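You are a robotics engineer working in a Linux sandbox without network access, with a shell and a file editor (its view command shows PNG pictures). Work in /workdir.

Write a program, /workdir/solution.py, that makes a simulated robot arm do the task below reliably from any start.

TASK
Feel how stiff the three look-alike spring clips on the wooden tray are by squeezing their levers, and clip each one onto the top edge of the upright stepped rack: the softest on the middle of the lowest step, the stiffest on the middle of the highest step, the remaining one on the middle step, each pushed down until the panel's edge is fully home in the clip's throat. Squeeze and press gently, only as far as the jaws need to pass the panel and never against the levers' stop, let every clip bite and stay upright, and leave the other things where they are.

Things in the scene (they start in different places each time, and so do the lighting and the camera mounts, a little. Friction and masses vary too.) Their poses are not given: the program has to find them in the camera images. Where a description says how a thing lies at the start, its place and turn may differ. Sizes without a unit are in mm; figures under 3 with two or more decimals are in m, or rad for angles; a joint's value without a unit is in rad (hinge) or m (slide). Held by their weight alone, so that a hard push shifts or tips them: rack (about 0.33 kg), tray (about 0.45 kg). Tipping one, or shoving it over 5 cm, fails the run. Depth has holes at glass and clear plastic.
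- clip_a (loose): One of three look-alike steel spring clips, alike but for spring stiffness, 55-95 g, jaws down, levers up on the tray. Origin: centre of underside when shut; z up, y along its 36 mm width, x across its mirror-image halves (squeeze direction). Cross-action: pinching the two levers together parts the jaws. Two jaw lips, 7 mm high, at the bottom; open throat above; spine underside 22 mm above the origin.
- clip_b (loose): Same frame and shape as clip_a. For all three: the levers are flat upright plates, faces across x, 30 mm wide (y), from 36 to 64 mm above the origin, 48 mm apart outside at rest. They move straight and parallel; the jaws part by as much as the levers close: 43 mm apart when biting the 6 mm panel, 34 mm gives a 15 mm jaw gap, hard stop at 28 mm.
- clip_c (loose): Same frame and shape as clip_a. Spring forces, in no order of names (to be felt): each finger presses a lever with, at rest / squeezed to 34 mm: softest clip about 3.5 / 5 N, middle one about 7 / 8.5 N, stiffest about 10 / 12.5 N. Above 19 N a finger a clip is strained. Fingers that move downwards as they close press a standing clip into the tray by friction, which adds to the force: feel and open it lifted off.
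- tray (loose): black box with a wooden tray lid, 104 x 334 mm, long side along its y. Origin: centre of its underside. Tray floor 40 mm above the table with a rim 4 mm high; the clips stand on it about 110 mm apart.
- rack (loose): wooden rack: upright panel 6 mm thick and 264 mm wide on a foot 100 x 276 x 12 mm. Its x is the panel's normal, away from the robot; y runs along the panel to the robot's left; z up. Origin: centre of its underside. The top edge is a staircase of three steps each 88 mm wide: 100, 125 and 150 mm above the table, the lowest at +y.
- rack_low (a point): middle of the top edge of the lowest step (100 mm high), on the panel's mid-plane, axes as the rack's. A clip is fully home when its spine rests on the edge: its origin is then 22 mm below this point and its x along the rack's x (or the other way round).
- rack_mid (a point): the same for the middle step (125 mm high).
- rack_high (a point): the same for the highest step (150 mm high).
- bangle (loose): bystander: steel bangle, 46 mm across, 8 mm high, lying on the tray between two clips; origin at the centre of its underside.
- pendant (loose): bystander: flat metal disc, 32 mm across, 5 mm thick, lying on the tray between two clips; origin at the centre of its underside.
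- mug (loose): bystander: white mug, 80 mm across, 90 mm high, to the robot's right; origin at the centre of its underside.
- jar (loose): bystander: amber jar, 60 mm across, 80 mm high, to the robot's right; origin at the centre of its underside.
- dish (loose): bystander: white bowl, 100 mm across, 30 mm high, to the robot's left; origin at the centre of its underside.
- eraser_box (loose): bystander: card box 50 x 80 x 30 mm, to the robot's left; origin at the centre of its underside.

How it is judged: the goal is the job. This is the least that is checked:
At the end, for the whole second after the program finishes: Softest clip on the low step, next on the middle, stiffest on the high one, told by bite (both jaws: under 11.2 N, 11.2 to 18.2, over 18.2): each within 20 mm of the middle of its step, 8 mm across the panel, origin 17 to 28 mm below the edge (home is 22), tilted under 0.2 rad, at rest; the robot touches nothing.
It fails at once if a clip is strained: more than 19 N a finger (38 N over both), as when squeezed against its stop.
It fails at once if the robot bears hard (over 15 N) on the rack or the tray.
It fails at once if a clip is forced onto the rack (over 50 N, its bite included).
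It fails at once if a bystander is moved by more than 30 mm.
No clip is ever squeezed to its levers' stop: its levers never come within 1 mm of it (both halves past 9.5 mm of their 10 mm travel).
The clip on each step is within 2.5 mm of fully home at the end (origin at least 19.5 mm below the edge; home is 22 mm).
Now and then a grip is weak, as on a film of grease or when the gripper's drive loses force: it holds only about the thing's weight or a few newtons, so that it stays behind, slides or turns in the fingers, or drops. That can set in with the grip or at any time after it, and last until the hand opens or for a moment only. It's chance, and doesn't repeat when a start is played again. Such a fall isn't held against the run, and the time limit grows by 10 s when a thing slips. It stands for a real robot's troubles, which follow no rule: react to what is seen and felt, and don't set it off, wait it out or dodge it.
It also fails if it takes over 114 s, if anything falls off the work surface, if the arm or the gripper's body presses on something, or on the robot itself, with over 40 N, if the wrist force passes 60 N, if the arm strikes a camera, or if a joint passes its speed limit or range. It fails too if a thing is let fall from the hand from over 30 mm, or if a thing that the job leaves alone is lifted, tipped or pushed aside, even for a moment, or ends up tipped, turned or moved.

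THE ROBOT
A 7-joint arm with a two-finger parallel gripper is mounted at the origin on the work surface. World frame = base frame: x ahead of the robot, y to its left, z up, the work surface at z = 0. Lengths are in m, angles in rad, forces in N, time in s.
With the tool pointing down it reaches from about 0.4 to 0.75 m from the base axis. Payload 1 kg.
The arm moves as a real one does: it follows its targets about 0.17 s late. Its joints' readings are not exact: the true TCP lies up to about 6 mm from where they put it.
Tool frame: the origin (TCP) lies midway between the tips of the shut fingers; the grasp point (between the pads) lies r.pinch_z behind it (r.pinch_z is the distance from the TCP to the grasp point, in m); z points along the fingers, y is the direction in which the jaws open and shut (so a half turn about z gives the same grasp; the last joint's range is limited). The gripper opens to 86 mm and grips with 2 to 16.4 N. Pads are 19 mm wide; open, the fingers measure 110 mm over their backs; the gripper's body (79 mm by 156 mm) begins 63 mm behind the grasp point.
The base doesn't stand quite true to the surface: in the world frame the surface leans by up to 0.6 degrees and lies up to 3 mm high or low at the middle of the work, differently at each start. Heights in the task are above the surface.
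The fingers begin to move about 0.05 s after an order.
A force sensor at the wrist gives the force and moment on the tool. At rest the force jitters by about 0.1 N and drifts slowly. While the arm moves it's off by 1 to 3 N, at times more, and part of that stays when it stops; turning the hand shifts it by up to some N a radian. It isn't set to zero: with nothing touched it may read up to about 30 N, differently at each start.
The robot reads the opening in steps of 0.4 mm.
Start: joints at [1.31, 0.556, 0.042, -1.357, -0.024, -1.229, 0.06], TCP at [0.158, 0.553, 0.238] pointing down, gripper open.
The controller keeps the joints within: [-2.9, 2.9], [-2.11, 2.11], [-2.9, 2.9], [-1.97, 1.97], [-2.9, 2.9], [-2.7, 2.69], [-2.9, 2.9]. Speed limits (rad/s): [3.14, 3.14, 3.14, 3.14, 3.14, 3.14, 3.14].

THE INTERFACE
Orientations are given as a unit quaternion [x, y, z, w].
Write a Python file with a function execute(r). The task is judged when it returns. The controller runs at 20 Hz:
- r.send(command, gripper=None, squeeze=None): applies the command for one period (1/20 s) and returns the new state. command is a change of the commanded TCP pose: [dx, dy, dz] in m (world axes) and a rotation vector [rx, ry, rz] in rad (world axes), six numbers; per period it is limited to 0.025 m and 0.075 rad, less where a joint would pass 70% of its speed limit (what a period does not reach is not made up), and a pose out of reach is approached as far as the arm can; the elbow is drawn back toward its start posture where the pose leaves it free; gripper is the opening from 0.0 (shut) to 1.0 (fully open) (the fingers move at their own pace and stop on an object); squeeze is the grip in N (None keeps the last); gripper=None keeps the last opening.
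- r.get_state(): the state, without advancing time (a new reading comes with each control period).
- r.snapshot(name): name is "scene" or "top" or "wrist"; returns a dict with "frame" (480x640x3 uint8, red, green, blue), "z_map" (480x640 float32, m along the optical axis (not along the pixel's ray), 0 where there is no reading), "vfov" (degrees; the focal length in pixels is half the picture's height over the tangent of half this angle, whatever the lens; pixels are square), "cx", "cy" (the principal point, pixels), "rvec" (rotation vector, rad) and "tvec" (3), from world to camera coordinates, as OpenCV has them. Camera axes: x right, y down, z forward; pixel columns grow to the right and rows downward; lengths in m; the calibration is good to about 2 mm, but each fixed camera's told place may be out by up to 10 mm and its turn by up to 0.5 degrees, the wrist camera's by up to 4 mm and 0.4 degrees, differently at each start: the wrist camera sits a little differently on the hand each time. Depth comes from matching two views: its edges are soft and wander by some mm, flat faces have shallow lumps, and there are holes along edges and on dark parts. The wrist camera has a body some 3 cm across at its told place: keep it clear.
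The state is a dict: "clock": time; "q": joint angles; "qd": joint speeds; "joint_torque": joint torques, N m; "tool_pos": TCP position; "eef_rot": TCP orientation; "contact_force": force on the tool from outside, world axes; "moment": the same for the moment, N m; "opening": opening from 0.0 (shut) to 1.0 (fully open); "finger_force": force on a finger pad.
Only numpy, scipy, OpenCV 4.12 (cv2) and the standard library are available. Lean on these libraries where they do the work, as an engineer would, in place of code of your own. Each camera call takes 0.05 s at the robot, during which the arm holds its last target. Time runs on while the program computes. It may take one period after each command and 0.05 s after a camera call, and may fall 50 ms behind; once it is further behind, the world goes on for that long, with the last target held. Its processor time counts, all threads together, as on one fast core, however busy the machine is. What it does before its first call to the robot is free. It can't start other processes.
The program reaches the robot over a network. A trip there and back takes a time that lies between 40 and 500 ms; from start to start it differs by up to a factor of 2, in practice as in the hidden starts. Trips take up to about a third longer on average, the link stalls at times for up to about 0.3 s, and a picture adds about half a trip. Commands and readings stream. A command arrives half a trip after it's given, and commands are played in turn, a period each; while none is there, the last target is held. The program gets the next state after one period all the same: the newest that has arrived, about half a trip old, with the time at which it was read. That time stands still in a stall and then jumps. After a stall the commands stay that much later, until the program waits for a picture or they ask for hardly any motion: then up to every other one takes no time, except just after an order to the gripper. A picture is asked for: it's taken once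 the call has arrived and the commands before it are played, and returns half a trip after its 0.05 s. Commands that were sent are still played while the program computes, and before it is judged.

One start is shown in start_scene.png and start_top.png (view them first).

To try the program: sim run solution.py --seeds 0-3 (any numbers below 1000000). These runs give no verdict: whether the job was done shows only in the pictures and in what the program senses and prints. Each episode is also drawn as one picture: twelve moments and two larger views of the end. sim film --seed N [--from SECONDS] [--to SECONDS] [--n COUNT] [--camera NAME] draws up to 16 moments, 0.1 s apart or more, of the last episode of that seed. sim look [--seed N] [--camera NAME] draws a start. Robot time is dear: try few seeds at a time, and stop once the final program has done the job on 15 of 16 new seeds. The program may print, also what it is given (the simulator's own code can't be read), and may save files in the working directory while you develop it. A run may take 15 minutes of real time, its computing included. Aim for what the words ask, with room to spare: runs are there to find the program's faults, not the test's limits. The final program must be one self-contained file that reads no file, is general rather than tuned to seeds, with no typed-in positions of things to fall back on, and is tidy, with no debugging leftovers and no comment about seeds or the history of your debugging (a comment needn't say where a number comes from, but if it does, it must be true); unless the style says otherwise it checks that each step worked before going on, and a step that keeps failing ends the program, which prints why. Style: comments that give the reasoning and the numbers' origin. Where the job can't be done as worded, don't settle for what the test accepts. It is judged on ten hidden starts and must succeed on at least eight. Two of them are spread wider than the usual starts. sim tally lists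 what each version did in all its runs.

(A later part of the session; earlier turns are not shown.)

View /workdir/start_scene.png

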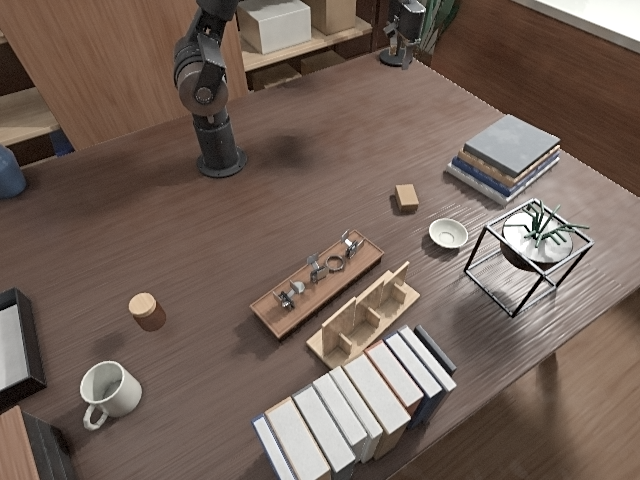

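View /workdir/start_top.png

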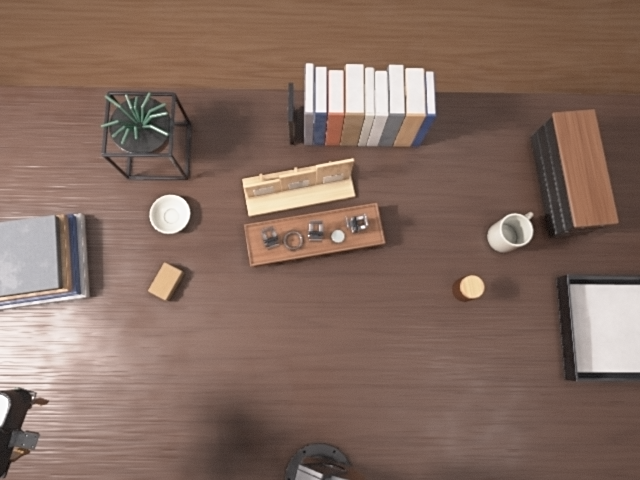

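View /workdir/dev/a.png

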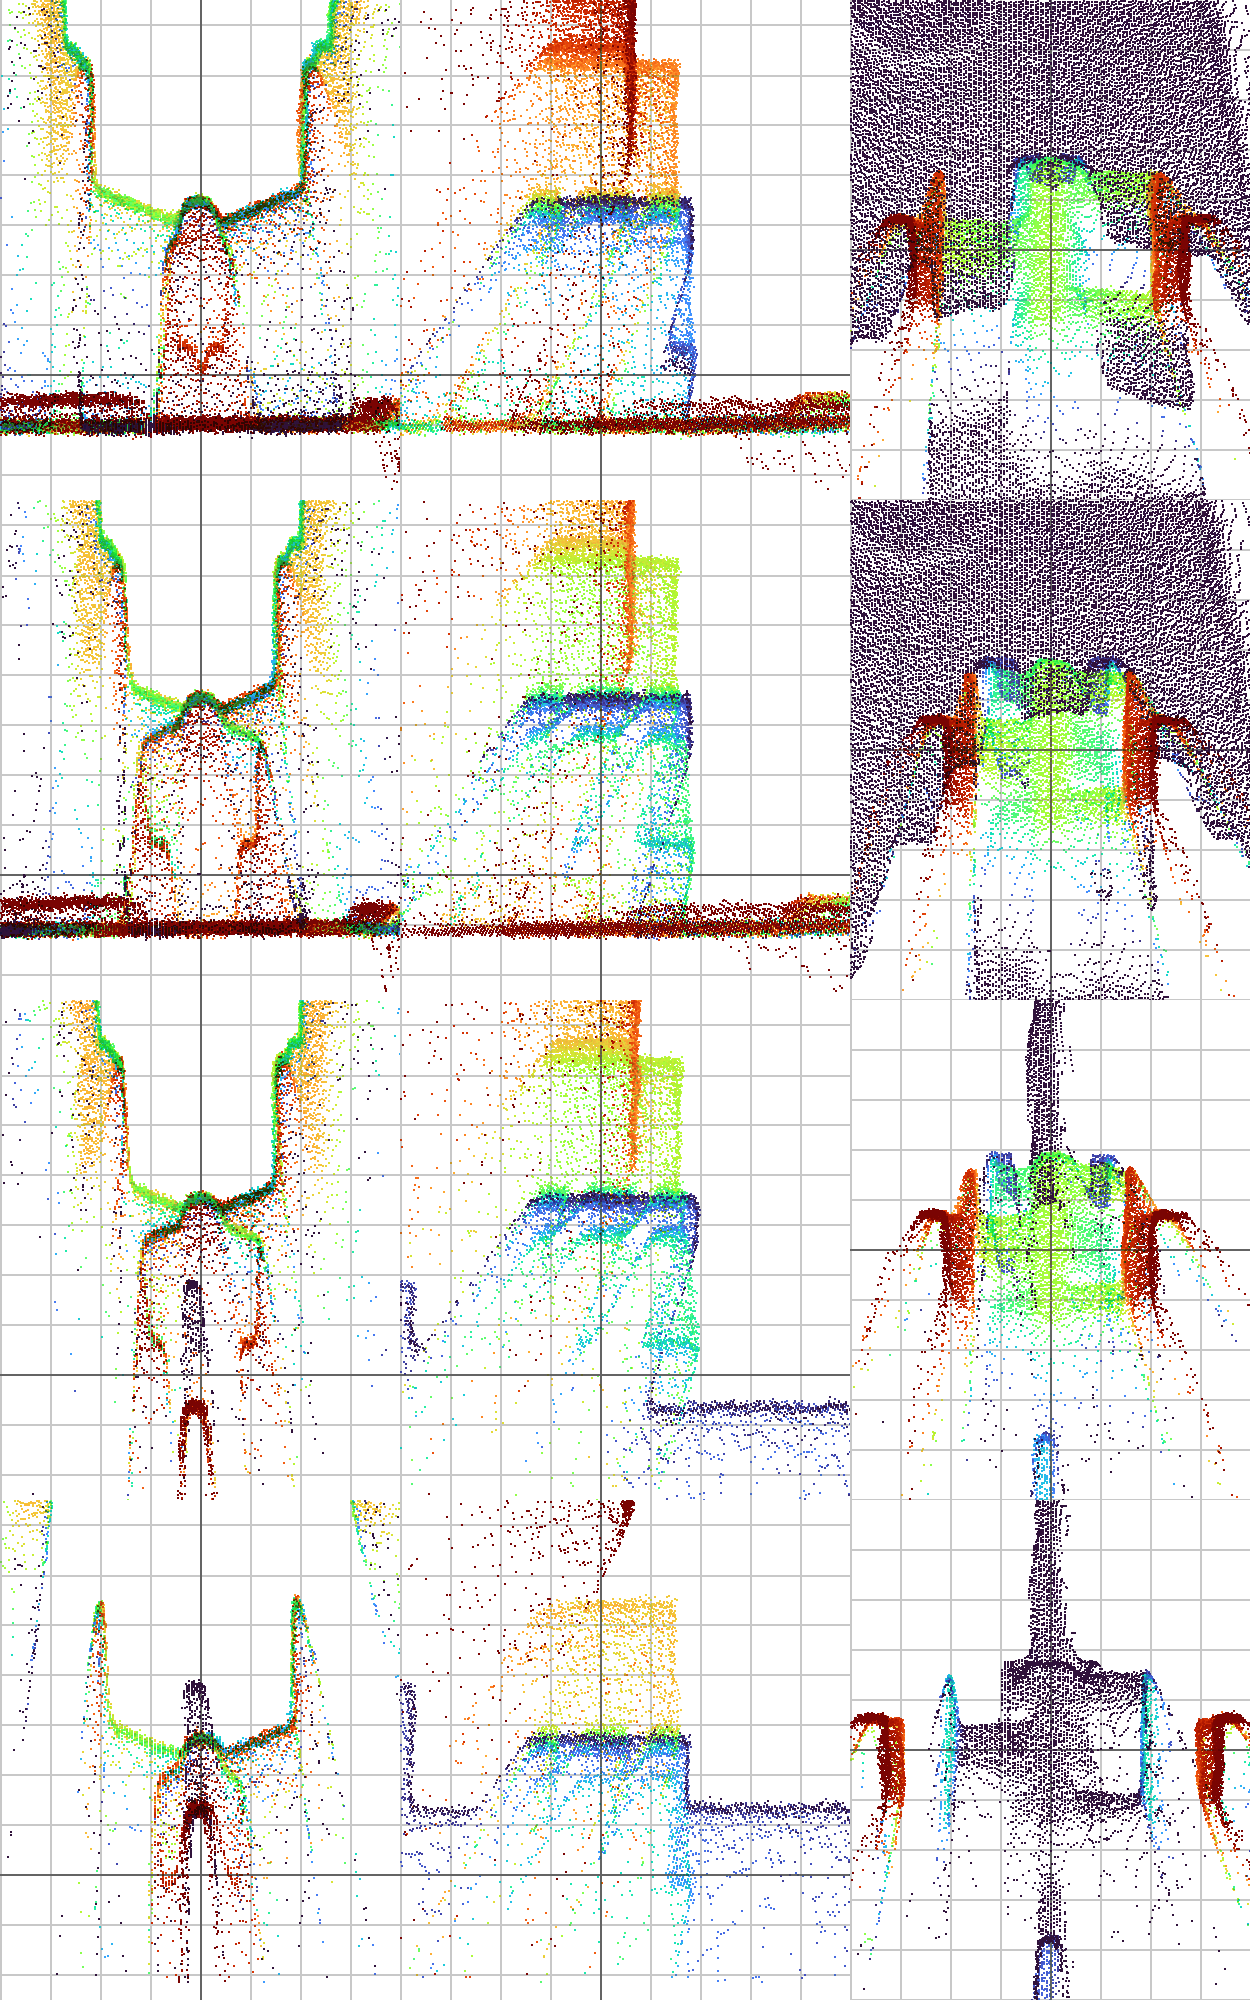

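```bash
cd /workdir; cat > solution.py <<'E'
"""Sort three spring clips by feel and clip them onto the stepped rack.

The top camera finds tray and rack roughly; everything finer comes from the wrist
camera's depth. Each clip is gripped by its levers, lifted, squeezed open and told by
the finger force. Over its step, one picture shows both the held clip and the panel's
edge, so that the errors of the joints and of the camera's mount cancel. The clip is
lowered until the wrist feels the spine land, let go, and checked in a last picture.

Units are m, rad, N and s. "Yaw" is the heading of a thing's x axis.
"""
from dataclasses import dataclass

import cv2
import numpy as np
from scipy import ndimage, stats
from scipy.spatial.transform import Rotation

PERIOD = 0.05
UP = np.array([0.0, 0.0, 1.0])

# Sizes from the task; a clip's heights are above its origin.
TRAY_SIZE = np.array([0.104, 0.334])
TRAY_FLOOR = 0.040
STEP_WIDTH = 0.088
STEP_Y = np.array([STEP_WIDTH, 0.0, -STEP_WIDTH])
STEP_HEIGHT = np.array([0.100, 0.125, 0.150])
STEP_NAME = ("low", "middle", "high")
LEVER_MIDDLE, LEVER_TOP = 0.050, 0.064
CLIP_HALF_WIDTH = 0.018
THROAT = 0.022
FULL_OPENING = 0.086
PAD_WIDTH = 0.019
# The spring's barrel lies along the clip's y, between the levers. Its ridge is the
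# clip's plainest feature in depth; this is its height as measured in wrist pictures.
RIDGE = 0.036

# Openings of the hand.
CLEAR = 0.066      # 9 mm of room on either side of the levers (48 mm at rest)
HOLD = 0.046       # levers just moving: the spring's preload is the grip
SPREAD = 0.0355    # jaws 13.5 mm apart for a 6 mm panel; the stop is 7.5 mm further
# The fingers stop at the opening asked for, so this is only a ceiling: enough for the
# stiffest spring (12.5 N), and short of straining a clip (19 N).
SQUEEZE = 15.5
# Finger force at SPREAD, interpolated from the task's figures for 48 and 34 mm.
SPRING_FORCE = np.array([4.8, 8.3, 12.2])

HOVER = 0.010      # of the jaws over the edge, for the aligning picture
TOUCH = 1.5        # rise of the wrist force that means contact in a slow approach
BUMP = 5.0         # the same for a brisk move, when the sensor is off by up to 3 N
SEATED = 0.0015    # gap under the spine that passes for home (2.5 mm is allowed)
TRIES = 4


class Failure(Exception):
    """The job cannot go on."""


class Setback(Exception):
    """This try at a clip went wrong, but another may work."""


# ---------------------------------------------------------------- geometry

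def turned(yaw):
    return Rotation.from_rotvec(yaw * UP)


def hand_down(yaw):
    """Fingers down and closing along `yaw`, the wrist camera on the robot's left."""
    return turned(yaw) * Rotation.from_matrix([[0, 1, 0], [1, 0, 0], [0, 0, -1]])


def yaw_across(direction):
    """Yaw, facing away from the robot, of a thing whose y lies along `direction`."""
    return np.arctan2(direction[1], direction[0]) % np.pi - np.pi / 2


@dataclass
class Pose:
    pos: np.ndarray
    rot: Rotation

    def world(self, local):
        return self.rot.apply(local) + self.pos

    def local(self, world):
        return (world - self.pos) @ self.rot.as_matrix()

    def shifted(self, local):
        return Pose(self.world(local), self.rot)

    def raised(self, height):
        return Pose(self.pos + height * UP, self.rot)

    def inverse(self):
        return Pose(-self.rot.inv().apply(self.pos), self.rot.inv())

    def __mul__(self, other):
        return Pose(self.world(other.pos), self.rot * other.rot)

    @property
    def yaw(self):
        return yaw_across(self.rot.apply([0, 1, 0]))


def inside(points, x, y, z):
    """The points that lie within the three (low, high) ranges."""
    low, high = np.transpose([x, y, z])
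    return points[np.all((points > low) & (points < high), axis=1)]


def need(points, count, what):
    if len(points) < count:
        raise Setback(f"cannot see {what}")
    return points


# ---------------------------------------------------------------- vision

def camera_pose(shot):
    return Pose(np.ravel(shot["tvec"]), Rotation.from_rotvec(np.ravel(shot["rvec"]))).inverse()


def point_image(shot):
    """World point of every pixel, and the mask of pixels that have a depth."""
    z = shot["z_map"]
    focal = z.shape[0] / 2 / np.tan(np.radians(shot["vfov"]) / 2)
    row, col = np.ogrid[:z.shape[0], :z.shape[1]]
    rays = np.dstack([(col - shot["cx"]) / focal * z, (row - shot["cy"]) / focal * z, z])
    camera = camera_pose(shot)
    return rays @ camera.rot.as_matrix().T + camera.pos, z > 0


def find_tray_and_rack(shot):
    """Rough poses, good to 2 cm, from the outlines of what stands within reach."""
    points, valid = point_image(shot)
    reach = np.hypot(points[..., 0], points[..., 1])
    valid &= (points[..., 0] > 0.25) & (reach < 0.9)
    table = points[valid & (abs(points[..., 2]) < 0.03)][::10]
    for band in (0.010, 0.005, 0.005):
        terms = np.c_[table[:, :2], np.ones(len(table))]
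        plane = np.linalg.lstsq(terms, table[:, 2], rcond=None)[0]
        table = table[abs(terms @ plane - table[:, 2]) < band]
    height = points[..., 2] - points[..., :2] @ plane[:2] - plane[2]

    def best_outline(floor, size, typical_height, what):
        labels, count = ndimage.label(valid & (height > floor))
        found = []
        for label in 1 + np.flatnonzero(np.bincount(labels.ravel(), minlength=count + 1)[1:] > 150):
            blob = labels == label
            centre, sides, angle = cv2.minAreaRect(points[blob][:, :2].astype(np.float32))
            angle = np.radians(angle + (90 if sides[1] > sides[0] else 0))
            misfit = (abs(np.sort(sides) - size).sum()
                      + 2 * abs(np.median(height[blob]) - typical_height))
            yaw = yaw_across([np.cos(angle), np.sin(angle)])
            found.append((misfit, Pose(np.array([*centre, 0.0]), turned(yaw))))
        if not found or min(f[0] for f in found) > 0.12:
            raise Setback(f"cannot see {what}")
        return min(found, key=lambda f: f[0])[1]

    # The cuts lie above the rack's foot and above the tray's rim. Soft depth smears the
    # panel to some 3 cm thick.
    return (best_outline(0.028, TRAY_SIZE, TRAY_FLOOR, "the tray"),
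            best_outline(0.065, [0.03, 3 * STEP_WIDTH], 0.095, "the rack"))


def find_pads(points, opening):
    """Where the camera sees the middle of the pads, in the tool frame: its mount's error."""
    faces = []
    for side in (-1, 1):
        y = side * opening / 2
        pad = need(inside(points, (-0.02, 0.02), (y - 0.015, y + 0.015), (-0.024, -0.009)),
                   100, "the finger pads")
        front = np.percentile(pad[:, 0], 85)
        face = pad[(pad[:, 0] < front - 0.004) & (pad[:, 0] > front - 0.014)]
        faces.append([front - PAD_WIDTH / 2, np.median(face[:, 1]), 0.0])
    return np.mean(faces, axis=0)


def crest(points):
    """Points on the top of a narrow level bar, without the smear down its sides."""
    return points[abs(points[:, 2] - np.percentile(points[:, 2], 75)) < 0.0015]


def find_rack(points, rough):
    """Fit the staircase of the bare panel's top edge."""
    panel = need(inside(rough.local(points), (-0.045, 0.045), (-0.18, 0.18), (0.085, 0.165)),
                 500, "the rack's panel")
    # Slide the staircase along y and z to where it explains the most points.
    sample = panel[::4]

    def support(y, z):
        step = np.floor(1.5 - (sample[:, 1] - y) / STEP_WIDTH).astype(int)
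        near = abs(sample[:, 2] - z - STEP_HEIGHT[np.clip(step, 0, 2)]) < 0.002
        return np.sum(near & (step >= 0) & (step <= 2))

    y0, z0 = max(((y, z) for y in np.arange(-0.04, 0.04, 0.002)
                  for z in np.arange(-0.012, 0.012, 0.002)), key=lambda yz: support(*yz))
    edge = np.vstack([
        crest(need(inside(panel, (-1, 1), (y - 0.038, y + 0.038), (z - 0.005, z + 0.005)),
                   60, "all three steps")) - height * UP
        for y, z, height in zip(STEP_Y + y0, STEP_HEIGHT + z0, STEP_HEIGHT)])
    dx, dy, x, y = cv2.fitLine(edge[:, :2].astype(np.float32), cv2.DIST_L1, 0, 1e-4, 1e-4).ravel()
    centre = np.array([x + (y0 - y) * dx / dy, y0, np.median(edge[:, 2])])
    return rough * Pose(centre, turned(yaw_across([dx, dy])))


def find_edge(points, step):
    """Refine a step's pose across the panel and in height. The stretch used is the one
    on the camera's side of the clip, which the clip does not hide."""
    edge = crest(need(inside(step.local(points), (-0.012, 0.012), (0.024, 0.041), (-0.008, 0.006)),
                      40, "the step's edge"))
    return step.shifted([np.mean(edge[:, 0]), 0, np.median(edge[:, 2])])


def find_ridge(points, expected):
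    """Pose of a roughly upright clip from its barrel. The yaw is taken as expected;
    the clip may have slid along its levers' faces or turned in their plane."""
    strip = need(inside(expected.local(points), (-0.006, 0.006), (-0.035, 0.035),
                        (RIDGE - 0.024, RIDGE + 0.015)), 150, "the clip")
    # The top of each 2 mm slice; slices with few points hold only smear.
    slices = np.round(strip[:, 1] / 0.002)
    tops = np.array([[0.002 * s, np.percentile(strip[slices == s, 2], 85)]
                     for s in np.unique(slices) if np.sum(slices == s) >= 12]).reshape(-1, 2)
    need(tops, 8, "the clip's barrel")
    # Keep the slices near the highest one: the panel's edge may lie in the strip too.
    tops = tops[abs(tops[:, 0] - tops[np.argmax(tops[:, 1]), 0]) < 2 * CLIP_HALF_WIDTH]
    tops = need(tops[tops[:, 1] > tops[:, 1].max() - 0.011], 8, "the clip's barrel")
    slope, level = stats.siegelslopes(tops[:, 1], tops[:, 0])
    pitch = Rotation.from_rotvec([np.arctan(slope), 0, 0])
    line = Pose(level * UP, pitch)
    ridge = need(inside(line.local(strip), (-1, 1), (-1, 1), (-0.0015, 0.0015)), 80, "the clip's barrel")
    back, front = np.percentile(ridge[:, 1], [1, 99])
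    if not 0.022 < front - back < 0.042:
        raise Setback("cannot make out the clip's barrel")
    # The end that faces the camera is sharp; the far end is smeared away.
    return expected * line.shifted([np.mean(ridge[:, 0]), front - CLIP_HALF_WIDTH, -RIDGE])


def find_standing_clips(points, floor):
    """Poses of the upright clips among `points`, each from the tops of its two levers."""
    tops = points[abs(points[:, 2] - floor - 0.058) < 0.010]
    if len(tops) == 0:
        return []
    # On a 2 mm grid, levers 48 mm apart grow together; neighbouring clips do not.
    cells = ((tops[:, :2] - tops[:, :2].min(axis=0)) / 0.002).astype(int)
    grid = np.zeros(cells.max(axis=0) + 1)
    np.add.at(grid, tuple(cells.T), 1)
    solid = grid >= 2
    labels, count = ndimage.label(ndimage.distance_transform_edt(~solid) < 12)
    member = np.where(solid, labels, 0)[tuple(cells.T)]
    clips = []
    for label in range(1, count + 1):
        pair = tops[member == label, :2]
        if len(pair) < 60:
            continue
        centre = pair.mean(axis=0)
        across = np.linalg.svd(pair - centre, full_matrices=False)[2][0]
        for _ in range(3):
            side = (pair - centre) @ across > 0
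            one, other = pair[side].mean(axis=0), pair[~side].mean(axis=0)
            centre, across = (one + other) / 2, one - other
        if 0.040 < np.linalg.norm(across) < 0.053:
            yaw = yaw_across([-across[1], across[0]])
            clips.append(Pose(np.array([*centre, floor]), turned(yaw)))
    return clips


def find_clips_on_tray(points, tray):
    half_x, half_y = TRAY_SIZE / 2
    over = inside(tray.local(points), (-half_x - 0.02, half_x + 0.02),
                  (-half_y - 0.02, half_y + 0.02), (0.025, 0.125))
    floor = need(over[over[:, 2] < 0.055], 1000, "the tray's floor")
    return find_standing_clips(tray.world(over), np.median(floor[:, 2]))


# ---------------------------------------------------------------- the arm

class Arm:
    """Smooth moves, guarded descents, the fingers, and calibrated wrist pictures."""

    def __init__(self, r):
        self.r = r
        self.state = r.get_state()
        self.target = self.pose
        # The camera's told pose follows the joints' readings, so its place on the hand,
        # taken once at rest, gives the tool's pose at the instant of any later picture.
        shot = r.snapshot("wrist")
        self.tool_in_camera = camera_pose(shot).inverse() * self.pose
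        points, valid = point_image(shot)
        self.mount_error = find_pads(self.pose.local(points[valid]), self.opening)

    @property
    def pose(self):
        return Pose(np.array(self.state["tool_pos"]), Rotation.from_quat(self.state["eef_rot"]))

    @property
    def opening(self):
        return self.state["opening"] * FULL_OPENING

    @property
    def pinch(self):
        return self.state["finger_force"]

    @property
    def lift_force(self):
        return self.state["contact_force"][2]

    def step(self, target=None, opening=None):
        target = target or self.target
        command = np.r_[target.pos - self.target.pos, (target.rot * self.target.rot.inv()).as_rotvec()]
        self.state = self.r.send(command, None if opening is None else opening / FULL_OPENING,
                                 None if opening is None else SQUEEZE)
        self.target = target

    def move(self, *path, speed=0.25):
        """Pass through the poses of `path` in one motion, the corners rounded."""
        poses = [self.target]
        for goal in path:
            start = poses[-1]
            turn = (goal.rot * start.rot.inv()).as_rotvec()
            count = int(max(np.linalg.norm(goal.pos - start.pos) / speed,
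                            np.linalg.norm(turn) / 1.0) / PERIOD) + 1
            poses += [Pose(start.pos + t * (goal.pos - start.pos), Rotation.from_rotvec(t * turn) * start.rot)
                      for t in np.arange(1, count + 1) / count]
        # A running mean over 0.35 s gives the ramps, and cuts a corner by about 1 cm.
        width = 7
        poses = poses[:1] * (width - 2) + poses + poses[-1:] * (width - 1)
        for i in range(len(poses) - width + 1):
            window = poses[i:i + width]
            self.step(Pose(np.mean([p.pos for p in window], axis=0),
                           Rotation.concatenate([p.rot for p in window]).mean()))

    def wait_until(self, reading, tolerance, ready=lambda: True, timeout=1.5):
        """Hold until `ready` and `reading` has stayed put for 0.15 s of the robot's own
        clock, which stands still while the link stalls. False if time ran out."""
        since, value = self.state["clock"], reading()
        for _ in range(int(timeout / PERIOD)):
            self.step()
            if not ready() or np.linalg.norm(reading() - value) > tolerance:
                since, value = self.state["clock"], reading()
            elif self.state["clock"] - since >= 0.15:
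                return True
        return False

    def settle(self):
        # Joint friction leaves the arm up to 2 mm from its target.
        return self.wait_until(lambda: self.pose.pos, 0.0004,
                               lambda: np.linalg.norm(self.pose.pos - self.target.pos) < 0.004)

    def fingers(self, opening, start=None, speed=0.04):
        """Ramp the fingers to `opening`. False if they do not get there."""
        start = self.opening if start is None else start
        for value in np.linspace(start, opening, int(abs(opening - start) / speed / PERIOD) + 2)[1:]:
            self.step(opening=value)
        return self.wait_until(lambda: self.opening, 0.0005, lambda: abs(self.opening - opening) < 0.0012)

    def look(self):
        """World points from the wrist camera, and the tool's pose when they were taken."""
        self.settle()
        shot = self.r.snapshot("wrist")
        self.state = self.r.get_state()
        tool = camera_pose(shot) * self.tool_in_camera
        points, valid = point_image(shot)
        return points[valid] - tool.rot.apply(self.mount_error), tool

    def steer(self, goal, drop):
        """One period of a descent: down by `drop`, and sideways against the arm's sag.
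        The gain is low enough (1/s) for the 0.7 s that the loop may be late."""
        sideways = np.clip(goal.pos - self.pose.pos, -0.002, 0.002) * PERIOD
        self.step(Pose(self.target.pos + [*sideways[:2], -drop], self.target.rot))

    def lower(self, goal, speed, stop=lambda: False):
        """Go straight down from rest to `goal`. False if something is in the way."""
        zero = self.lift_force
        while self.target.pos[2] > goal.pos[2] + 1e-6:
            self.steer(goal, min(speed * PERIOD, self.target.pos[2] - goal.pos[2]))
            if self.lift_force - zero > BUMP or stop():
                return False
        self.settle()
        return self.lift_force - zero < BUMP

    def touch_down(self, goal, overrun):
        """Creep down until the wrist feels contact, or to `overrun` below `goal`: in a
        weak grip the clip slides in the fingers before any force builds up."""
        zero = self.lift_force
        while self.lift_force - zero < TOUCH and self.pose.pos[2] > goal.pos[2] - overrun:
            if self.target.pos[2] < goal.pos[2] - overrun - 0.004:
                break
            self.steer(goal, 0.003 * PERIOD)
        # Take back what was still on its way to the arm when contact was felt.
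        self.step(self.target.raised(0.001))


# ---------------------------------------------------------------- the job

class Job:
    def __init__(self, r):
        self.r = r
        self.arm = Arm(r)
        # The tool's pose in a clip's frame: the grasp point in the middle of the levers.
        self.grasp = Pose((LEVER_MIDDLE - r.pinch_z) * UP, hand_down(0))
        self.tray = self.rack = None
        self.filled = set()

    # The fingertips travel at this height: 3 cm over a clip on the high step.
    CRUISE = STEP_HEIGHT[2] - THROAT + LEVER_TOP + 0.03

    def step_pose(self, k):
        return self.rack.shifted([0, STEP_Y[k], STEP_HEIGHT[k]])

    def fly(self, goal, height=CRUISE):
        """Up, across at `height`, and down to `goal`."""
        here = self.arm.target
        self.arm.move(here.raised(max(0, height - here.pos[2])),
                      goal.raised(max(0, height - goal.pos[2])), goal)

    def survey(self):
        """Find the rack's steps and the three clips."""
        self.tray, rough = find_tray_and_rack(self.r.snapshot("top"))
        # From these places the tilted wrist camera has the whole rack, then the whole
        # tray, in view. The way there leads over the tray, clear of the desk's clutter.
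        over_tray = Pose(self.tray.world([0, 0.035, 0.24]), hand_down(self.tray.yaw))
        self.arm.move(over_tray.raised(0.02), Pose(rough.world([0, 0.01, 0.26]), hand_down(rough.yaw)),
                      speed=0.3)
        self.rack = find_rack(self.arm.look()[0], rough)
        self.arm.move(over_tray)
        clips = find_clips_on_tray(self.arm.look()[0], self.tray)
        if len(clips) != 3:
            raise Setback(f"see {len(clips)} clips on the tray, not 3")
        # Nearest to the panel first, while no clip on the rack is in the hand's way.
        return sorted(clips, key=lambda clip: -self.rack.local(clip.pos)[0])

    def grip(self, clip):
        """Close on the levers of the clip that the open hand is above."""
        arm = self.arm
        goal = clip * self.grasp
        arm.move(goal.raised(arm.target.pos[2] - goal.pos[2]))
        if not arm.lower(goal, 0.05):
            raise Setback("the fingers met something on the way down")

    def pick(self, clip):
        """Take a standing clip off the tray; returns where it stood."""
        arm = self.arm
        arm.step(opening=CLEAR)
        self.fly((clip * self.grasp).raised(0.042))
        seen = find_clips_on_tray(arm.look()[0], self.tray)
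        seen = [c for c in seen if np.linalg.norm(c.pos - clip.pos) < 0.04]
        if not seen:
            raise Setback("the clip is not standing where it was")
        clip = seen[0]
        self.grip(clip)
        arm.fingers(HOLD)
        arm.move(arm.target.raised(0.010), speed=0.05)
        return clip

    def feel(self):
        """Squeeze the lifted clip open; returns the step that its spring belongs on."""
        arm = self.arm
        if not arm.fingers(SPREAD, start=HOLD):
            raise Setback("the grip is too weak to open the clip")
        k = int(np.argmin(abs(SPRING_FORCE - arm.pinch)))
        if abs(arm.pinch / SPRING_FORCE[k] - 1) > 0.3:
            raise Setback(f"{arm.pinch:.1f} N is no clip's spring force")
        if k in self.filled:
            raise Setback(f"a second clip feels like the {STEP_NAME[k]} step's")
        print(f"{arm.pinch:.1f} N at {arm.opening * 1000:.1f} mm: {STEP_NAME[k]} step")
        return k

    def look_at_held(self):
        """World points, and the tool's pose in the frame of the clip it holds."""
        points, tool = self.arm.look()
        clip = find_ridge(points, tool * self.grasp.inverse())
        return points, clip.inverse() * tool

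    def jaws_open(self):
        return self.arm.opening < SPREAD + 0.002 and self.arm.pinch > 1.0

    def clip_on(self, k, grasp):
        """Carry the open clip to step k, push it home and let it bite."""
        arm = self.arm
        step = self.step_pose(k)
        hover = step.raised(HOVER) * grasp
        # Come in square to the panel, so as to pass no other step and no other clip.
        before = step.shifted([-0.075, 0, HOVER + 0.015]) * grasp
        arm.move(arm.target.raised(before.pos[2] - arm.target.pos[2]), before, hover.raised(0.015), hover,
                 speed=0.2)
        points, grasp = self.look_at_held()
        step = find_edge(points, step)
        if not self.jaws_open():
            raise Setback("the grip has weakened")
        home = step.raised(-THROAT) * grasp
        arm.move(Pose(arm.target.pos + (home.pos - arm.pose.pos) * [1, 1, 0], home.rot))
        if not arm.lower(home.raised(0.003), 0.025, stop=lambda: not self.jaws_open()):
            raise Setback("the clip did not pass the edge")
        arm.touch_down(home, 0.003)
        self.let_go()
        return step

    def let_go(self):
        self.arm.fingers(0.060)
        self.arm.move(self.arm.target.raised(0.04), speed=0.1)

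    def check(self, k, step):
        points = self.arm.look()[0]
        step = find_edge(points, step)
        home = step.raised(-THROAT)
        clip = find_ridge(points, home)
        offset = home.local(clip.pos)
        tilt = (clip.rot * home.rot.inv()).magnitude()
        print(f"on the {STEP_NAME[k]} step: {np.round(offset * 1000, 1)} mm from home, tilt {tilt:.2f}")

    def run(self):
        for clip in self.survey():
            self.pick(clip)
            k = self.feel()
            grasp = self.look_at_held()[1]
            step = self.clip_on(k, grasp)
            self.check(k, step)
            self.filled.add(k)


def execute(r):
    try:
        Job(r).run()
    except (Failure, Setback) as reason:
        print(f"Stopped: {reason}")
E
cat > dev/rec.py <<'E'

# ---- development recorder
import pickle as _pk, time as _tm, builtins as _b
_exec=execute
class _Rec:
    def __init__(s,r): s.r=r;s.pinch_z=r.pinch_z;s.log=[];s.sn=[];s.c=np.zeros(3);s.g=None;s.msg=[]
    def get_state(s): return s.r.get_state()
    def send(s,c,g=None,f=None):
        st=s.r.send(c,g,f);s.c=s.c+c[:3];s.g=g if g is not None else s.g;s.log.append((s.c,s.g,st));return st
    def snapshot(s,n):
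        import sys
        c=s.r.snapshot(n);f=sys._getframe(1);w=[]
        while f and len(w)<4: w.append(f.f_code.co_name);f=f.f_back
        s.sn.append(dict(c,name=n,s=s.r.get_state(),where=w));return c
def execute(r):
    global print
    q=_Rec(r);s0=r.get_state();q.c=np.array(s0['tool_pos'])
    def print(*a):
        t=r.get_state()['clock'];_b.print('%.1f'%t,*a);q.msg.append((t,a))
    try: _exec(q)
    finally:
        n='/workdir/dev/rec/%d.pk'%int(_tm.time()*1000);_b.print(n)
        _pk.dump(dict(log=q.log,sn=q.sn,s0=s0,msg=q.msg),open(n,'wb'))
E
mkdir -p dev/rec; cat > dev/off.py <<'E'
import sys;sys.path.insert(0,'/workdir')
from solution import *
import pickle,glob,time
np.set_printoptions(precision=4,suppress=True,linewidth=200)
D=pickle.load(open(sorted(glob.glob('/workdir/dev/s2_*.pk'))[-1],'rb'))
t=time.time();tray,rough=find_tray_and_rack(D['top']);print(time.time()-t,tray.pos,tray.yaw,rough.pos,rough.yaw)
def tp(c):return Pose(c['s']['tool_pos'],Rotation.from_quat(c['s']['eef_rot']))
c=D['sn'][0];tic=camera_pose(c).inverse()*tp(c);P,v=point_image(c);me=find_pads(tp(c).local(P[v]),.086);print(me)
def look(c):
    tool=camera_pose(c)*tic;P,v=point_image(c);return P[v]-tool.rot.apply(me),tool
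t=time.time();rack=find_rack(look(D['sn'][1])[0],rough);print(time.time()-t,rack.pos,rack.yaw)
G=Pose(.0385*UP,hand_down(0));ks=iter([1,1,0,0,2,2])
for c in D['sn'][2:]:
    t=time.time();P,tool=look(c);print(c['name'])
    if c['name'] in('tray','pre'):
        for k in find_clips_on_tray(P,tray):
            print('  ',k.pos,k.yaw)
            if c['name']=='pre' and np.linalg.norm(k.pos[:2]-tool.pos[:2])<.02: e=find_ridge(P,k);print('   ridge',k.local(e.pos),(k.rot.inv()*e.rot).as_rotvec())
    if c['name'] in('lift','open','hover'):
        e=tool*G.inverse();k=find_ridge(P,e);print('  ',e.local(k.pos),(e.rot.inv()*k.rot).as_rotvec())
    if c['name'] in('hover','done'):
        j=next(ks);s=rack.shifted([0,STEP_Y[j],STEP_HEIGHT[j]]);s2=find_edge(P,s);print('  edge',s.local(s2.pos))
        if c['name']=='done':e=s2.raised(-THROAT);k=find_ridge(P,e);print('  ',e.local(k.pos),(e.rot.inv()*k.rot).as_rotvec())
    print('     t',round(time.time()-t,3))
for f in glob.glob('/workdir/dev/s1_*.pk'):
    D=pickle.load(open(f,'rb'));tray,rough=find_tray_and_rack(D['top']);print(tray.pos,tray.yaw,rough.pos,rough.yaw)
    for c in D['r'][:2]:
        P,v=point_image(c);k=find_rack(P[v],rough);print(k.pos,k.yaw)
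    c=D['g'][0];P,v=point_image(c);print(find_pads(tp(c).local(P[v]),.086))
    for c in D['c']:P,v=point_image(c);print([np.r_[k.pos,k.yaw] for k in find_clips_on_tray(P[v],tray)])
E
python3 dev/off.py
```

```text
0.05260014533996582 [0.5107 0.026  0.    ] -0.14362840548766287 [ 0.6454 -0.0278  0.    ] -0.21284689169602133
[-0.0036  0.001   0.    ]
0.03293919563293457 [ 0.6312 -0.0308 -0.0003] -0.23725022535996176
tray
   [0.5001 0.0208 0.0411] -0.30759161017673664
   [ 0.4922 -0.0849  0.0411] -0.38706907514578415
   [0.5173 0.1313 0.0411] -0.07565008628622882
     t 0.028
pre
   [ 0.492  -0.0876  0.0401] -0.39860602875793716
   ridge [ 0.0002 -0.0017 -0.0002] [0.0053 0.     0.    ]
   [0.501  0.0215 0.0401] -0.3545455983914123
     t 0.035
lift
   [ 0.0002  0.0042 -0.0006] [ 0.0287 -0.     -0.    ]
     t 0.022
open
   [ 0.0001  0.0037 -0.0006] [0.0097 0.     0.    ]
     t 0.024
hover
   [ 0.0001  0.0039 -0.0006] [ 0.0085  0.     -0.    ]
  edge [-0.0015  0.      0.0006]
     t 0.034
done
  edge [-0.0007  0.      0.0008]
   [ 0.0009 -0.0069  0.0001] [0.003 0.    0.   ]
     t 0.033
pre
   [0.5008 0.0228 0.0407] -0.37034601702139947
   ridge [ 0.0003 -0.001   0.0001] [ 0.0139  0.     -0.    ]
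   [0.5167 0.1289 0.0407] -0.17451702024752636
     t 0.04
lift
   [ 0.0004  0.0032 -0.0001] [0.0119 0.     0.    ]
     t 0.022
open
   [ 0.0001  0.0036 -0.    ] [ 0.0151 -0.     -0.    ]
     t 0.021
hover
   [ 0.      0.0033 -0.0003] [ 0.0192 -0.     -0.    ]
  edge [-0.0014 -0.      0.0013]
     t 0.038
done
  edge [-0.0015 -0.      0.0013]
   [ 0.0008 -0.0063  0.0002] [0.0039 0.     0.    ]
     t 0.031
pre
   [0.5169 0.1323 0.0411] -0.11096141455271247
   ridge [-0.0002 -0.0014  0.0004] [0.0323 0.     0.    ]
     t 0.032
lift
   [0.0003 0.0027 0.0003] [0.016 0.    0.   ]
     t 0.023
open
   [0.0002 0.003  0.0002] [ 0.0236 -0.      0.    ]
     t 0.021
hover
   [0.0002 0.0027 0.0002] [ 0.0111  0.     -0.    ]
  edge [ 0.0001 -0.     -0.    ]
     t 0.034
done
  edge [-0.0001  0.     -0.    ]
   [ 0.0012 -0.0062  0.0003] [0.0018 0.     0.    ]
     t 0.032
[0.4662 0.0325 0.    ] -0.18432683326625376 [ 0.6945 -0.0112  0.    ] 0.09523060422770646
[ 0.6862 -0.014   0.0051] 0.10671308141581681
[ 0.6864 -0.014   0.0055] 0.10962691408030656
[-0.0026  0.002   0.    ]
[array([ 0.4418, -0.0812,  0.0463, -0.6148]), array([ 0.4656,  0.0199,  0.0463, -0.3604]), array([ 0.4825,  0.1406,  0.0463, -0.2517])]
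[array([ 0.4829,  0.1434,  0.0463, -0.2131]), array([ 0.4669,  0.0236,  0.0463, -0.3798])]
[array([ 0.4429, -0.0789,  0.046 , -0.6106]), array([ 0.4664,  0.0211,  0.046 , -0.3376]), array([ 0.4825,  0.1405,  0.046 , -0.2102])]
[array([ 0.442 , -0.0814,  0.0455, -0.6456]), array([ 0.4663,  0.0196,  0.0455, -0.3918])]
[0.5526 0.0809 0.    ] -0.11296024132263738 [ 0.6997 -0.0576  0.    ] -0.05530693162211153
[ 0.6966 -0.0735 -0.0009] -0.04663481343516085
[ 0.6968 -0.0715 -0.0004] -0.05022563565500948
[-0.0025 -0.0022  0.    ]
[array([ 0.5369, -0.0506,  0.0411, -0.1158]), array([ 0.5541,  0.0647,  0.0411, -0.2253]), array([0.5719, 0.1723, 0.0411, 0.0449])]
[array([0.5717, 0.1727, 0.0413, 0.0554]), array([ 0.5541,  0.0666,  0.0413, -0.2064])]
[array([ 0.5535,  0.0645,  0.0412, -0.2434]), array([ 0.5369, -0.0448,  0.0412, -0.0998]), array([0.5718, 0.1715, 0.0412, 0.087 ])]
[array([ 0.537 , -0.0491,  0.0412, -0.0737]), array([ 0.5536,  0.0642,  0.0412, -0.2727])]
```

```bash
cd /workdir; python3 - <<'E'
s=open('solution.py').read()
i=s.index("# ---------------------------------------------------------------- the job")
s=s[:i]+'''# ---------------------------------------------------------------- the job

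class Job:
    def __init__(self, r):
        self.r = r
        self.arm = Arm(r)
        # The tool's pose in a clip's frame: the grasp point in the middle of the levers.
        self.grasp = Pose((LEVER_MIDDLE - r.pinch_z) * UP, hand_down(0))
        self.tray = self.rack = None
        self.filled = set()

    # ---- finding things

    def step_pose(self, k):
        return self.rack.shifted([0, STEP_Y[k], STEP_HEIGHT[k]])

    def fly(self, goal):
        """Up, across above everything on tray and rack, and down to `goal`."""
        here = self.arm.target
        self.arm.move(here.raised(max(0, CRUISE - here.pos[2])),
                      goal.raised(max(0, CRUISE - goal.pos[2])), goal)

    def over_tray(self):
        """From here the tilted wrist camera has the whole tray in view."""
        return Pose(self.tray.world([0, 0.035, 0.24]), hand_down(self.tray.yaw))

    def survey(self):
        """Find the rack's steps and the three clips."""
        self.tray, rough = find_tray_and_rack(self.r.snapshot("top"))
        # The way to the rack leads over the tray, clear of the desk's clutter.
        self.arm.move(self.over_tray().raised(0.02),
                      Pose(rough.world([0, 0.01, 0.26]), hand_down(rough.yaw)), speed=0.3)
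        self.rack = find_rack(self.arm.look()[0], rough)
        self.arm.move(self.over_tray())
        clips = find_clips_on_tray(self.arm.look()[0], self.tray)
        if len(clips) != 3:
            raise Setback(f"see {len(clips)} clips on the tray, not 3")
        # Nearest to the panel first, while no clip on the rack is in the hand's way.
        return sorted(clips, key=lambda clip: -self.rack.local(clip.pos)[0])

    # ---- the clip in the hand

    def holding(self):
        return self.arm.pinch > 0.1 and self.arm.opening < 0.051

    def jaws_open(self):
        return self.arm.pinch > 1.0 and self.arm.opening < SPREAD + 0.002

    def look_at_held(self):
        """World points, and the tool's pose in the frame of the clip that it holds."""
        points, tool = self.arm.look()
        if not self.holding():
            raise Setback("the clip has left the fingers")
        return points, find_ridge(points, tool * self.grasp.inverse()).inverse() * tool

    def slip(self, grasp):
        """How far the clip has slid and turned from where it should sit in the fingers."""
        return np.linalg.norm(grasp.pos - self.grasp.pos), (grasp.rot * self.grasp.rot.inv()).magnitude()

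    def reach_around(self, clip):
        """Lower the open fingers on either side of the levers."""
        arm = self.arm
        goal = clip * self.grasp
        arm.move(goal.raised(arm.target.pos[2] - goal.pos[2]))
        if not arm.lower(goal, 0.05):
            arm.move(goal.raised(0.045))
            raise Setback("the fingers met something on the way down")

    def feel(self):
        """Squeeze the lifted clip open; returns the step that its spring belongs on."""
        arm = self.arm
        if not arm.fingers(SPREAD):
            raise Setback("the grip is too weak to open the clip")
        k = int(np.argmin(abs(SPRING_FORCE - arm.pinch)))
        if abs(arm.pinch / SPRING_FORCE[k] - 1) > 0.3:
            raise Setback(f"{arm.pinch:.1f} N is no clip's spring force")
        if k in self.filled:
            raise Setback(f"a second clip feels like the {STEP_NAME[k]} step's")
        print(f"{arm.pinch:.1f} N at {arm.opening * 1000:.1f} mm: {STEP_NAME[k]} step")
        return k

    def let_go(self):
        if not self.arm.fingers(RELEASE) and self.holding():
            raise Failure("the hand does not open")
        self.arm.move(self.arm.target.raised(0.04), speed=0.1)

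    def put_down(self, spot):
        """Stand the held clip on `spot` again, however it sits in the fingers."""
        arm = self.arm
        if np.linalg.norm(arm.target.pos - (spot * self.grasp).pos) > 0.04:
            self.fly((spot * self.grasp).raised(0.03))
        try:
            goal = spot * self.look_at_held()[1]
        except Setback:
            goal = spot * self.grasp
        if self.holding():
            arm.move(goal.raised(max(arm.target.pos[2] - goal.pos[2], 0.003)), speed=0.05)
            if arm.lower(goal.raised(0.003), 0.025):
                arm.touch_down(goal, 0.003)
        self.let_go()

    # ---- at the rack

    def carry(self, k, grasp):
        """Bring the clip over step k, square to the panel so as to pass no other step.
        It comes in high enough to clear the edge even if it slides in the fingers."""
        arm = self.arm
        hover = self.step_pose(k).raised(HOVER) * grasp
        before = self.step_pose(k).shifted([-0.075, 0, HOVER + 0.015]) * grasp
        arm.move(arm.target.raised(max(0, before.pos[2] - arm.target.pos[2])), before,
                 hover.raised(0.015), hover, speed=0.2)

    def push_on(self, k):
        """From above step k, lower the open clip until it is home, and let it bite."""
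        arm = self.arm
        points, grasp = self.look_at_held()
        if not self.jaws_open():
            raise Setback("the grip has weakened and the jaws have shut")
        if self.slip(grasp)[1] > 0.3:
            raise Setback("the clip has turned in the fingers")
        step = find_edge(points, self.step_pose(k))
        home = step.raised(-THROAT) * grasp
        arm.move(Pose(arm.target.pos + (home.pos - arm.pose.pos) * [1, 1, 0], home.rot))
        if arm.lower(home.raised(0.003), 0.025, stop=lambda: not self.jaws_open()):
            arm.touch_down(home, 0.003)
        else:
            # Stopped early. With its lips well past the edge the clip bites and can be
            # gripped afresh; above the edge it must not be let go.
            arm.settle()
            if self.holding() and arm.pose.pos[2] - home.pos[2] > THROAT - 0.005:
                arm.move(home.raised(THROAT + HOVER))
                raise Setback("the clip did not pass the edge")
        self.let_go()

    def inspect(self, k):
        """The pose of the clip on step k, and whether it is home and upright."""
        points = self.arm.look()[0]
        home = find_edge(points, self.step_pose(k)).raised(-THROAT)
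        clip = find_ridge(points, home.raised(0.010))
        across, along, gap = home.local(clip.pos)
        tilt = (clip.rot * home.rot.inv()).magnitude()
        print(f"{STEP_NAME[k]} step: {gap * 1000:.1f} mm from home, {along * 1000:.1f} mm along, "
              f"{across * 1000:.1f} mm across, tilt {tilt:.2f}")
        return clip, gap < SEATED and abs(along) < 0.010 and abs(across) < 0.004 and tilt < 0.08

    def fix_on(self, k):
        """Put the held clip on step k and see that it is home, gripping it anew if not."""
        for _ in range(TRIES):
            self.push_on(k)
            for _ in range(TRIES):
                clip, good = self.inspect(k)
                if good:
                    return
                self.reach_around(clip)
                if self.arm.fingers(SPREAD):
                    break
                self.let_go()
            else:
                break
            self.arm.move(self.step_pose(k).raised(HOVER) * self.grasp, speed=0.05)
        raise Failure(f"the clip will not go home on the {STEP_NAME[k]} step")

    # ---- one clip from start to end

    def sort_clip(self, spot):
        arm = self.arm
        for _ in range(TRIES):
            try:
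                arm.step(opening=CLEAR)
                above = (spot * self.grasp).raised(0.042)
                if np.linalg.norm(above.pos - arm.target.pos) > 0.02:
                    self.fly(above)
                seen = [clip for clip in find_clips_on_tray(arm.look()[0], self.tray)
                        if np.linalg.norm(clip.pos - spot.pos) < 0.04]
                if not seen:
                    raise Failure("the clip is not standing where it was")
                spot = seen[0]
                self.reach_around(spot)
                arm.fingers(HOLD)
                arm.move(arm.target.raised(0.010), speed=0.05)
                k = self.feel()
                grasp = self.look_at_held()[1]
                slid, turn = self.slip(grasp)
                print(f"in hand {(grasp.pos-self.grasp.pos)*1000} {turn:.2f} mount {arm.mount_error*1000} dist {self.rack.local(spot.pos)}")
                if slid > 0.006 or turn > 0.12:
                    raise Setback("the clip has slipped in the fingers")
                self.carry(k, grasp)
                self.fix_on(k)
                self.filled.add(k)
                return
            except Setback as reason:
                print(f"Setback: {reason}")
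                if self.holding():
                    self.put_down(spot)
        raise Failure(f"gave up on a clip after {TRIES} tries")

    def run(self):
        for spot in self.survey():
            self.sort_clip(spot)
        print("All three clips are on the rack.")


def execute(r):
    try:
        Job(r).run()
    except (Failure, Setback) as reason:
        print(f"Stopped: {reason}")
'''
s=s.replace('''HOVER = 0.010 ''','''CRUISE = STEP_HEIGHT[2] - THROAT + LEVER_TOP + 0.03   # fingertips 3 cm over the highest clip
HOVER = 0.010 ''').replace('''HOLD = 0.046 ''','''RELEASE = 0.060
HOLD = 0.046 ''').replace('''def fingers(self, opening, start=None, speed=0.04):''','''def fingers(self, opening, speed=0.04):''').replace("start = self.opening if start is None else start","start = self.opening")
open('solution.py','w').write(s)
E
cat > dev/go.sh <<'E'
cd /workdir; cat solution.py dev/rec.py $2 > dev/t.py; sim run dev/t.py --seeds $1
E
sh dev/go.sh 3-6
```

```text
seed 3: ran (103.85 s, 0.2 s of it while the program computed)
  peaks (forces smoothed over 0.04 s; joint_speed as a share of its limit): {'wrist_N': 7.4, 'joint_speed': 0.34}
  printed:
    17.6 11.9 N at 35.7 mm: high step
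    19.5 in hand [-0.16744381  1.45137659  5.50720609] 0.02 mount [-0.06380394  0.89461752  0.        ] dist [-0.16272029 -0.21029132  0.0388642 ]
    33.9 high step: 0.6 mm from home, -0.6 mm along, 0.1 mm across, tilt 0.00
    42.8 8.2 N at 35.7 mm: middle step
    44.7 in hand [-0.24594221  2.76282818  5.64129647] 0.02 mount [-0.06380394  0.89461752  0.        ] dist [-0.18513524 -0.10248761  0.03932666]
    44.7 Setback: the clip has slipped in the fingers
    60.9 8.2 N at 35.7 mm: middle step
    62.8 in hand [0.01978836 1.64532833 5.59621361] 0.01 mount [-0.06380394  0.89461752  0.        ] dist [-0.18480841 -0.10150927  0.03933088]
    77.2 middle step: 0.5 mm from home, -0.1 mm along, -0.0 mm across, tilt 0.00
    86.3 4.6 N at 35.7 mm: low step
    88.2 in hand [-0.16211295  0.31701928  5.49992002] 0.01 mount [-0.06380394  0.89461752  0.        ] dist [-0.21171012  0.00641063  0.03958921]
    102.4 low step: 0.5 mm from home, -0.4 mm along, 0.1 mm across, tilt 0.00
    102.4 All three clips are on the rack.
    /workdir/dev/rec/1799221653095.pk
seed 4: ran (65.07 s, 0.14 s of it while the program computed)
  peaks (forces smoothed over 0.04 s; joint_speed as a share of its limit): {'wrist_N': 6.68, 'joint_speed': 0.24}
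  printed:
    15.1 12.0 N at 35.7 mm: high step
    15.6 in hand [0.17884801 1.52288508 0.11699411] 0.00 mount [0.00503612 0.59087722 0.        ] dist [-0.1277376  -0.02532307  0.04147653]
    25.3 high step: 0.9 mm from home, 0.6 mm along, -0.3 mm across, tilt 0.02
    33.8 8.2 N at 35.7 mm: middle step
    34.5 in hand [ 0.2813477   1.28464001 -0.28344194] 0.00 mount [0.00503612 0.59087722 0.        ] dist [-0.13772362  0.19056149  0.04140286]
    44.6 middle step: 0.7 mm from home, -0.2 mm along, -0.2 mm across, tilt 0.02
    52.9 4.6 N at 35.7 mm: low step
    53.4 in hand [ 0.09754656  1.97050739 -0.62120974] 0.01 mount [0.00503612 0.59087722 0.        ] dist [-0.14808019  0.08287795  0.04139358]
    63.6 low step: 1.0 mm from home, 0.5 mm along, 0.1 mm across, tilt 0.01
    63.6 All three clips are on the rack.
    /workdir/dev/rec/1799221632284.pk
seed 5: ran (71.89 s, 0.12 s of it while the program computed)
  peaks (forces smoothed over 0.04 s; joint_speed as a share of its limit): {'wrist_N': 5.17, 'joint_speed': 0.28}
  printed:
    15.5 4.6 N at 35.7 mm: low step
    16.2 in hand [-0.12633388  1.13584699  0.7223014 ] 0.00 mount [2.2245365  1.64130358 0.        ] dist [-0.20982053 -0.02168089  0.0414007 ]
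    27.3 low step: 0.6 mm from home, -0.2 mm along, -0.3 mm across, tilt 0.01
    36.6 12.0 N at 35.7 mm: high step
    37.1 in hand [-0.15994415  2.77111874  0.6834645 ] 0.01 mount [2.2245365  1.64130358 0.        ] dist [-0.24816448  0.08996099  0.04210287]
    48.8 high step: 0.3 mm from home, -0.2 mm along, 0.5 mm across, tilt 0.01
    58.0 8.2 N at 35.7 mm: middle step
    58.5 in hand [-0.15737963  1.56389035 -0.51660831] 0.00 mount [2.2245365  1.64130358 0.        ] dist [-0.29220812  0.19209955  0.04257692]
    70.4 middle step: 0.3 mm from home, 0.7 mm along, 0.2 mm across, tilt 0.03
    70.4 All three clips are on the rack.
    /workdir/dev/rec/1799221635933.pk
seed 6: ran (11.53 s, 0.05 s of it while the program computed)
  peaks (forces smoothed over 0.04 s; joint_speed as a share of its limit): {'wrist_N': 1.99, 'joint_speed': 0.33}
  printed:
    10.2 Stopped: the clip is not standing where it was
    /workdir/dev/rec/1799221602739.pk
seed 3 drawn, picture: /workdir/pics/film_9_3.png
seed 4 drawn, picture: /workdir/pics/film_9_4.png
seed 5 drawn, picture: /workdir/pics/film_9_5.png
seed 6 drawn, picture: /workdir/pics/film_9_6.png
4 run
```

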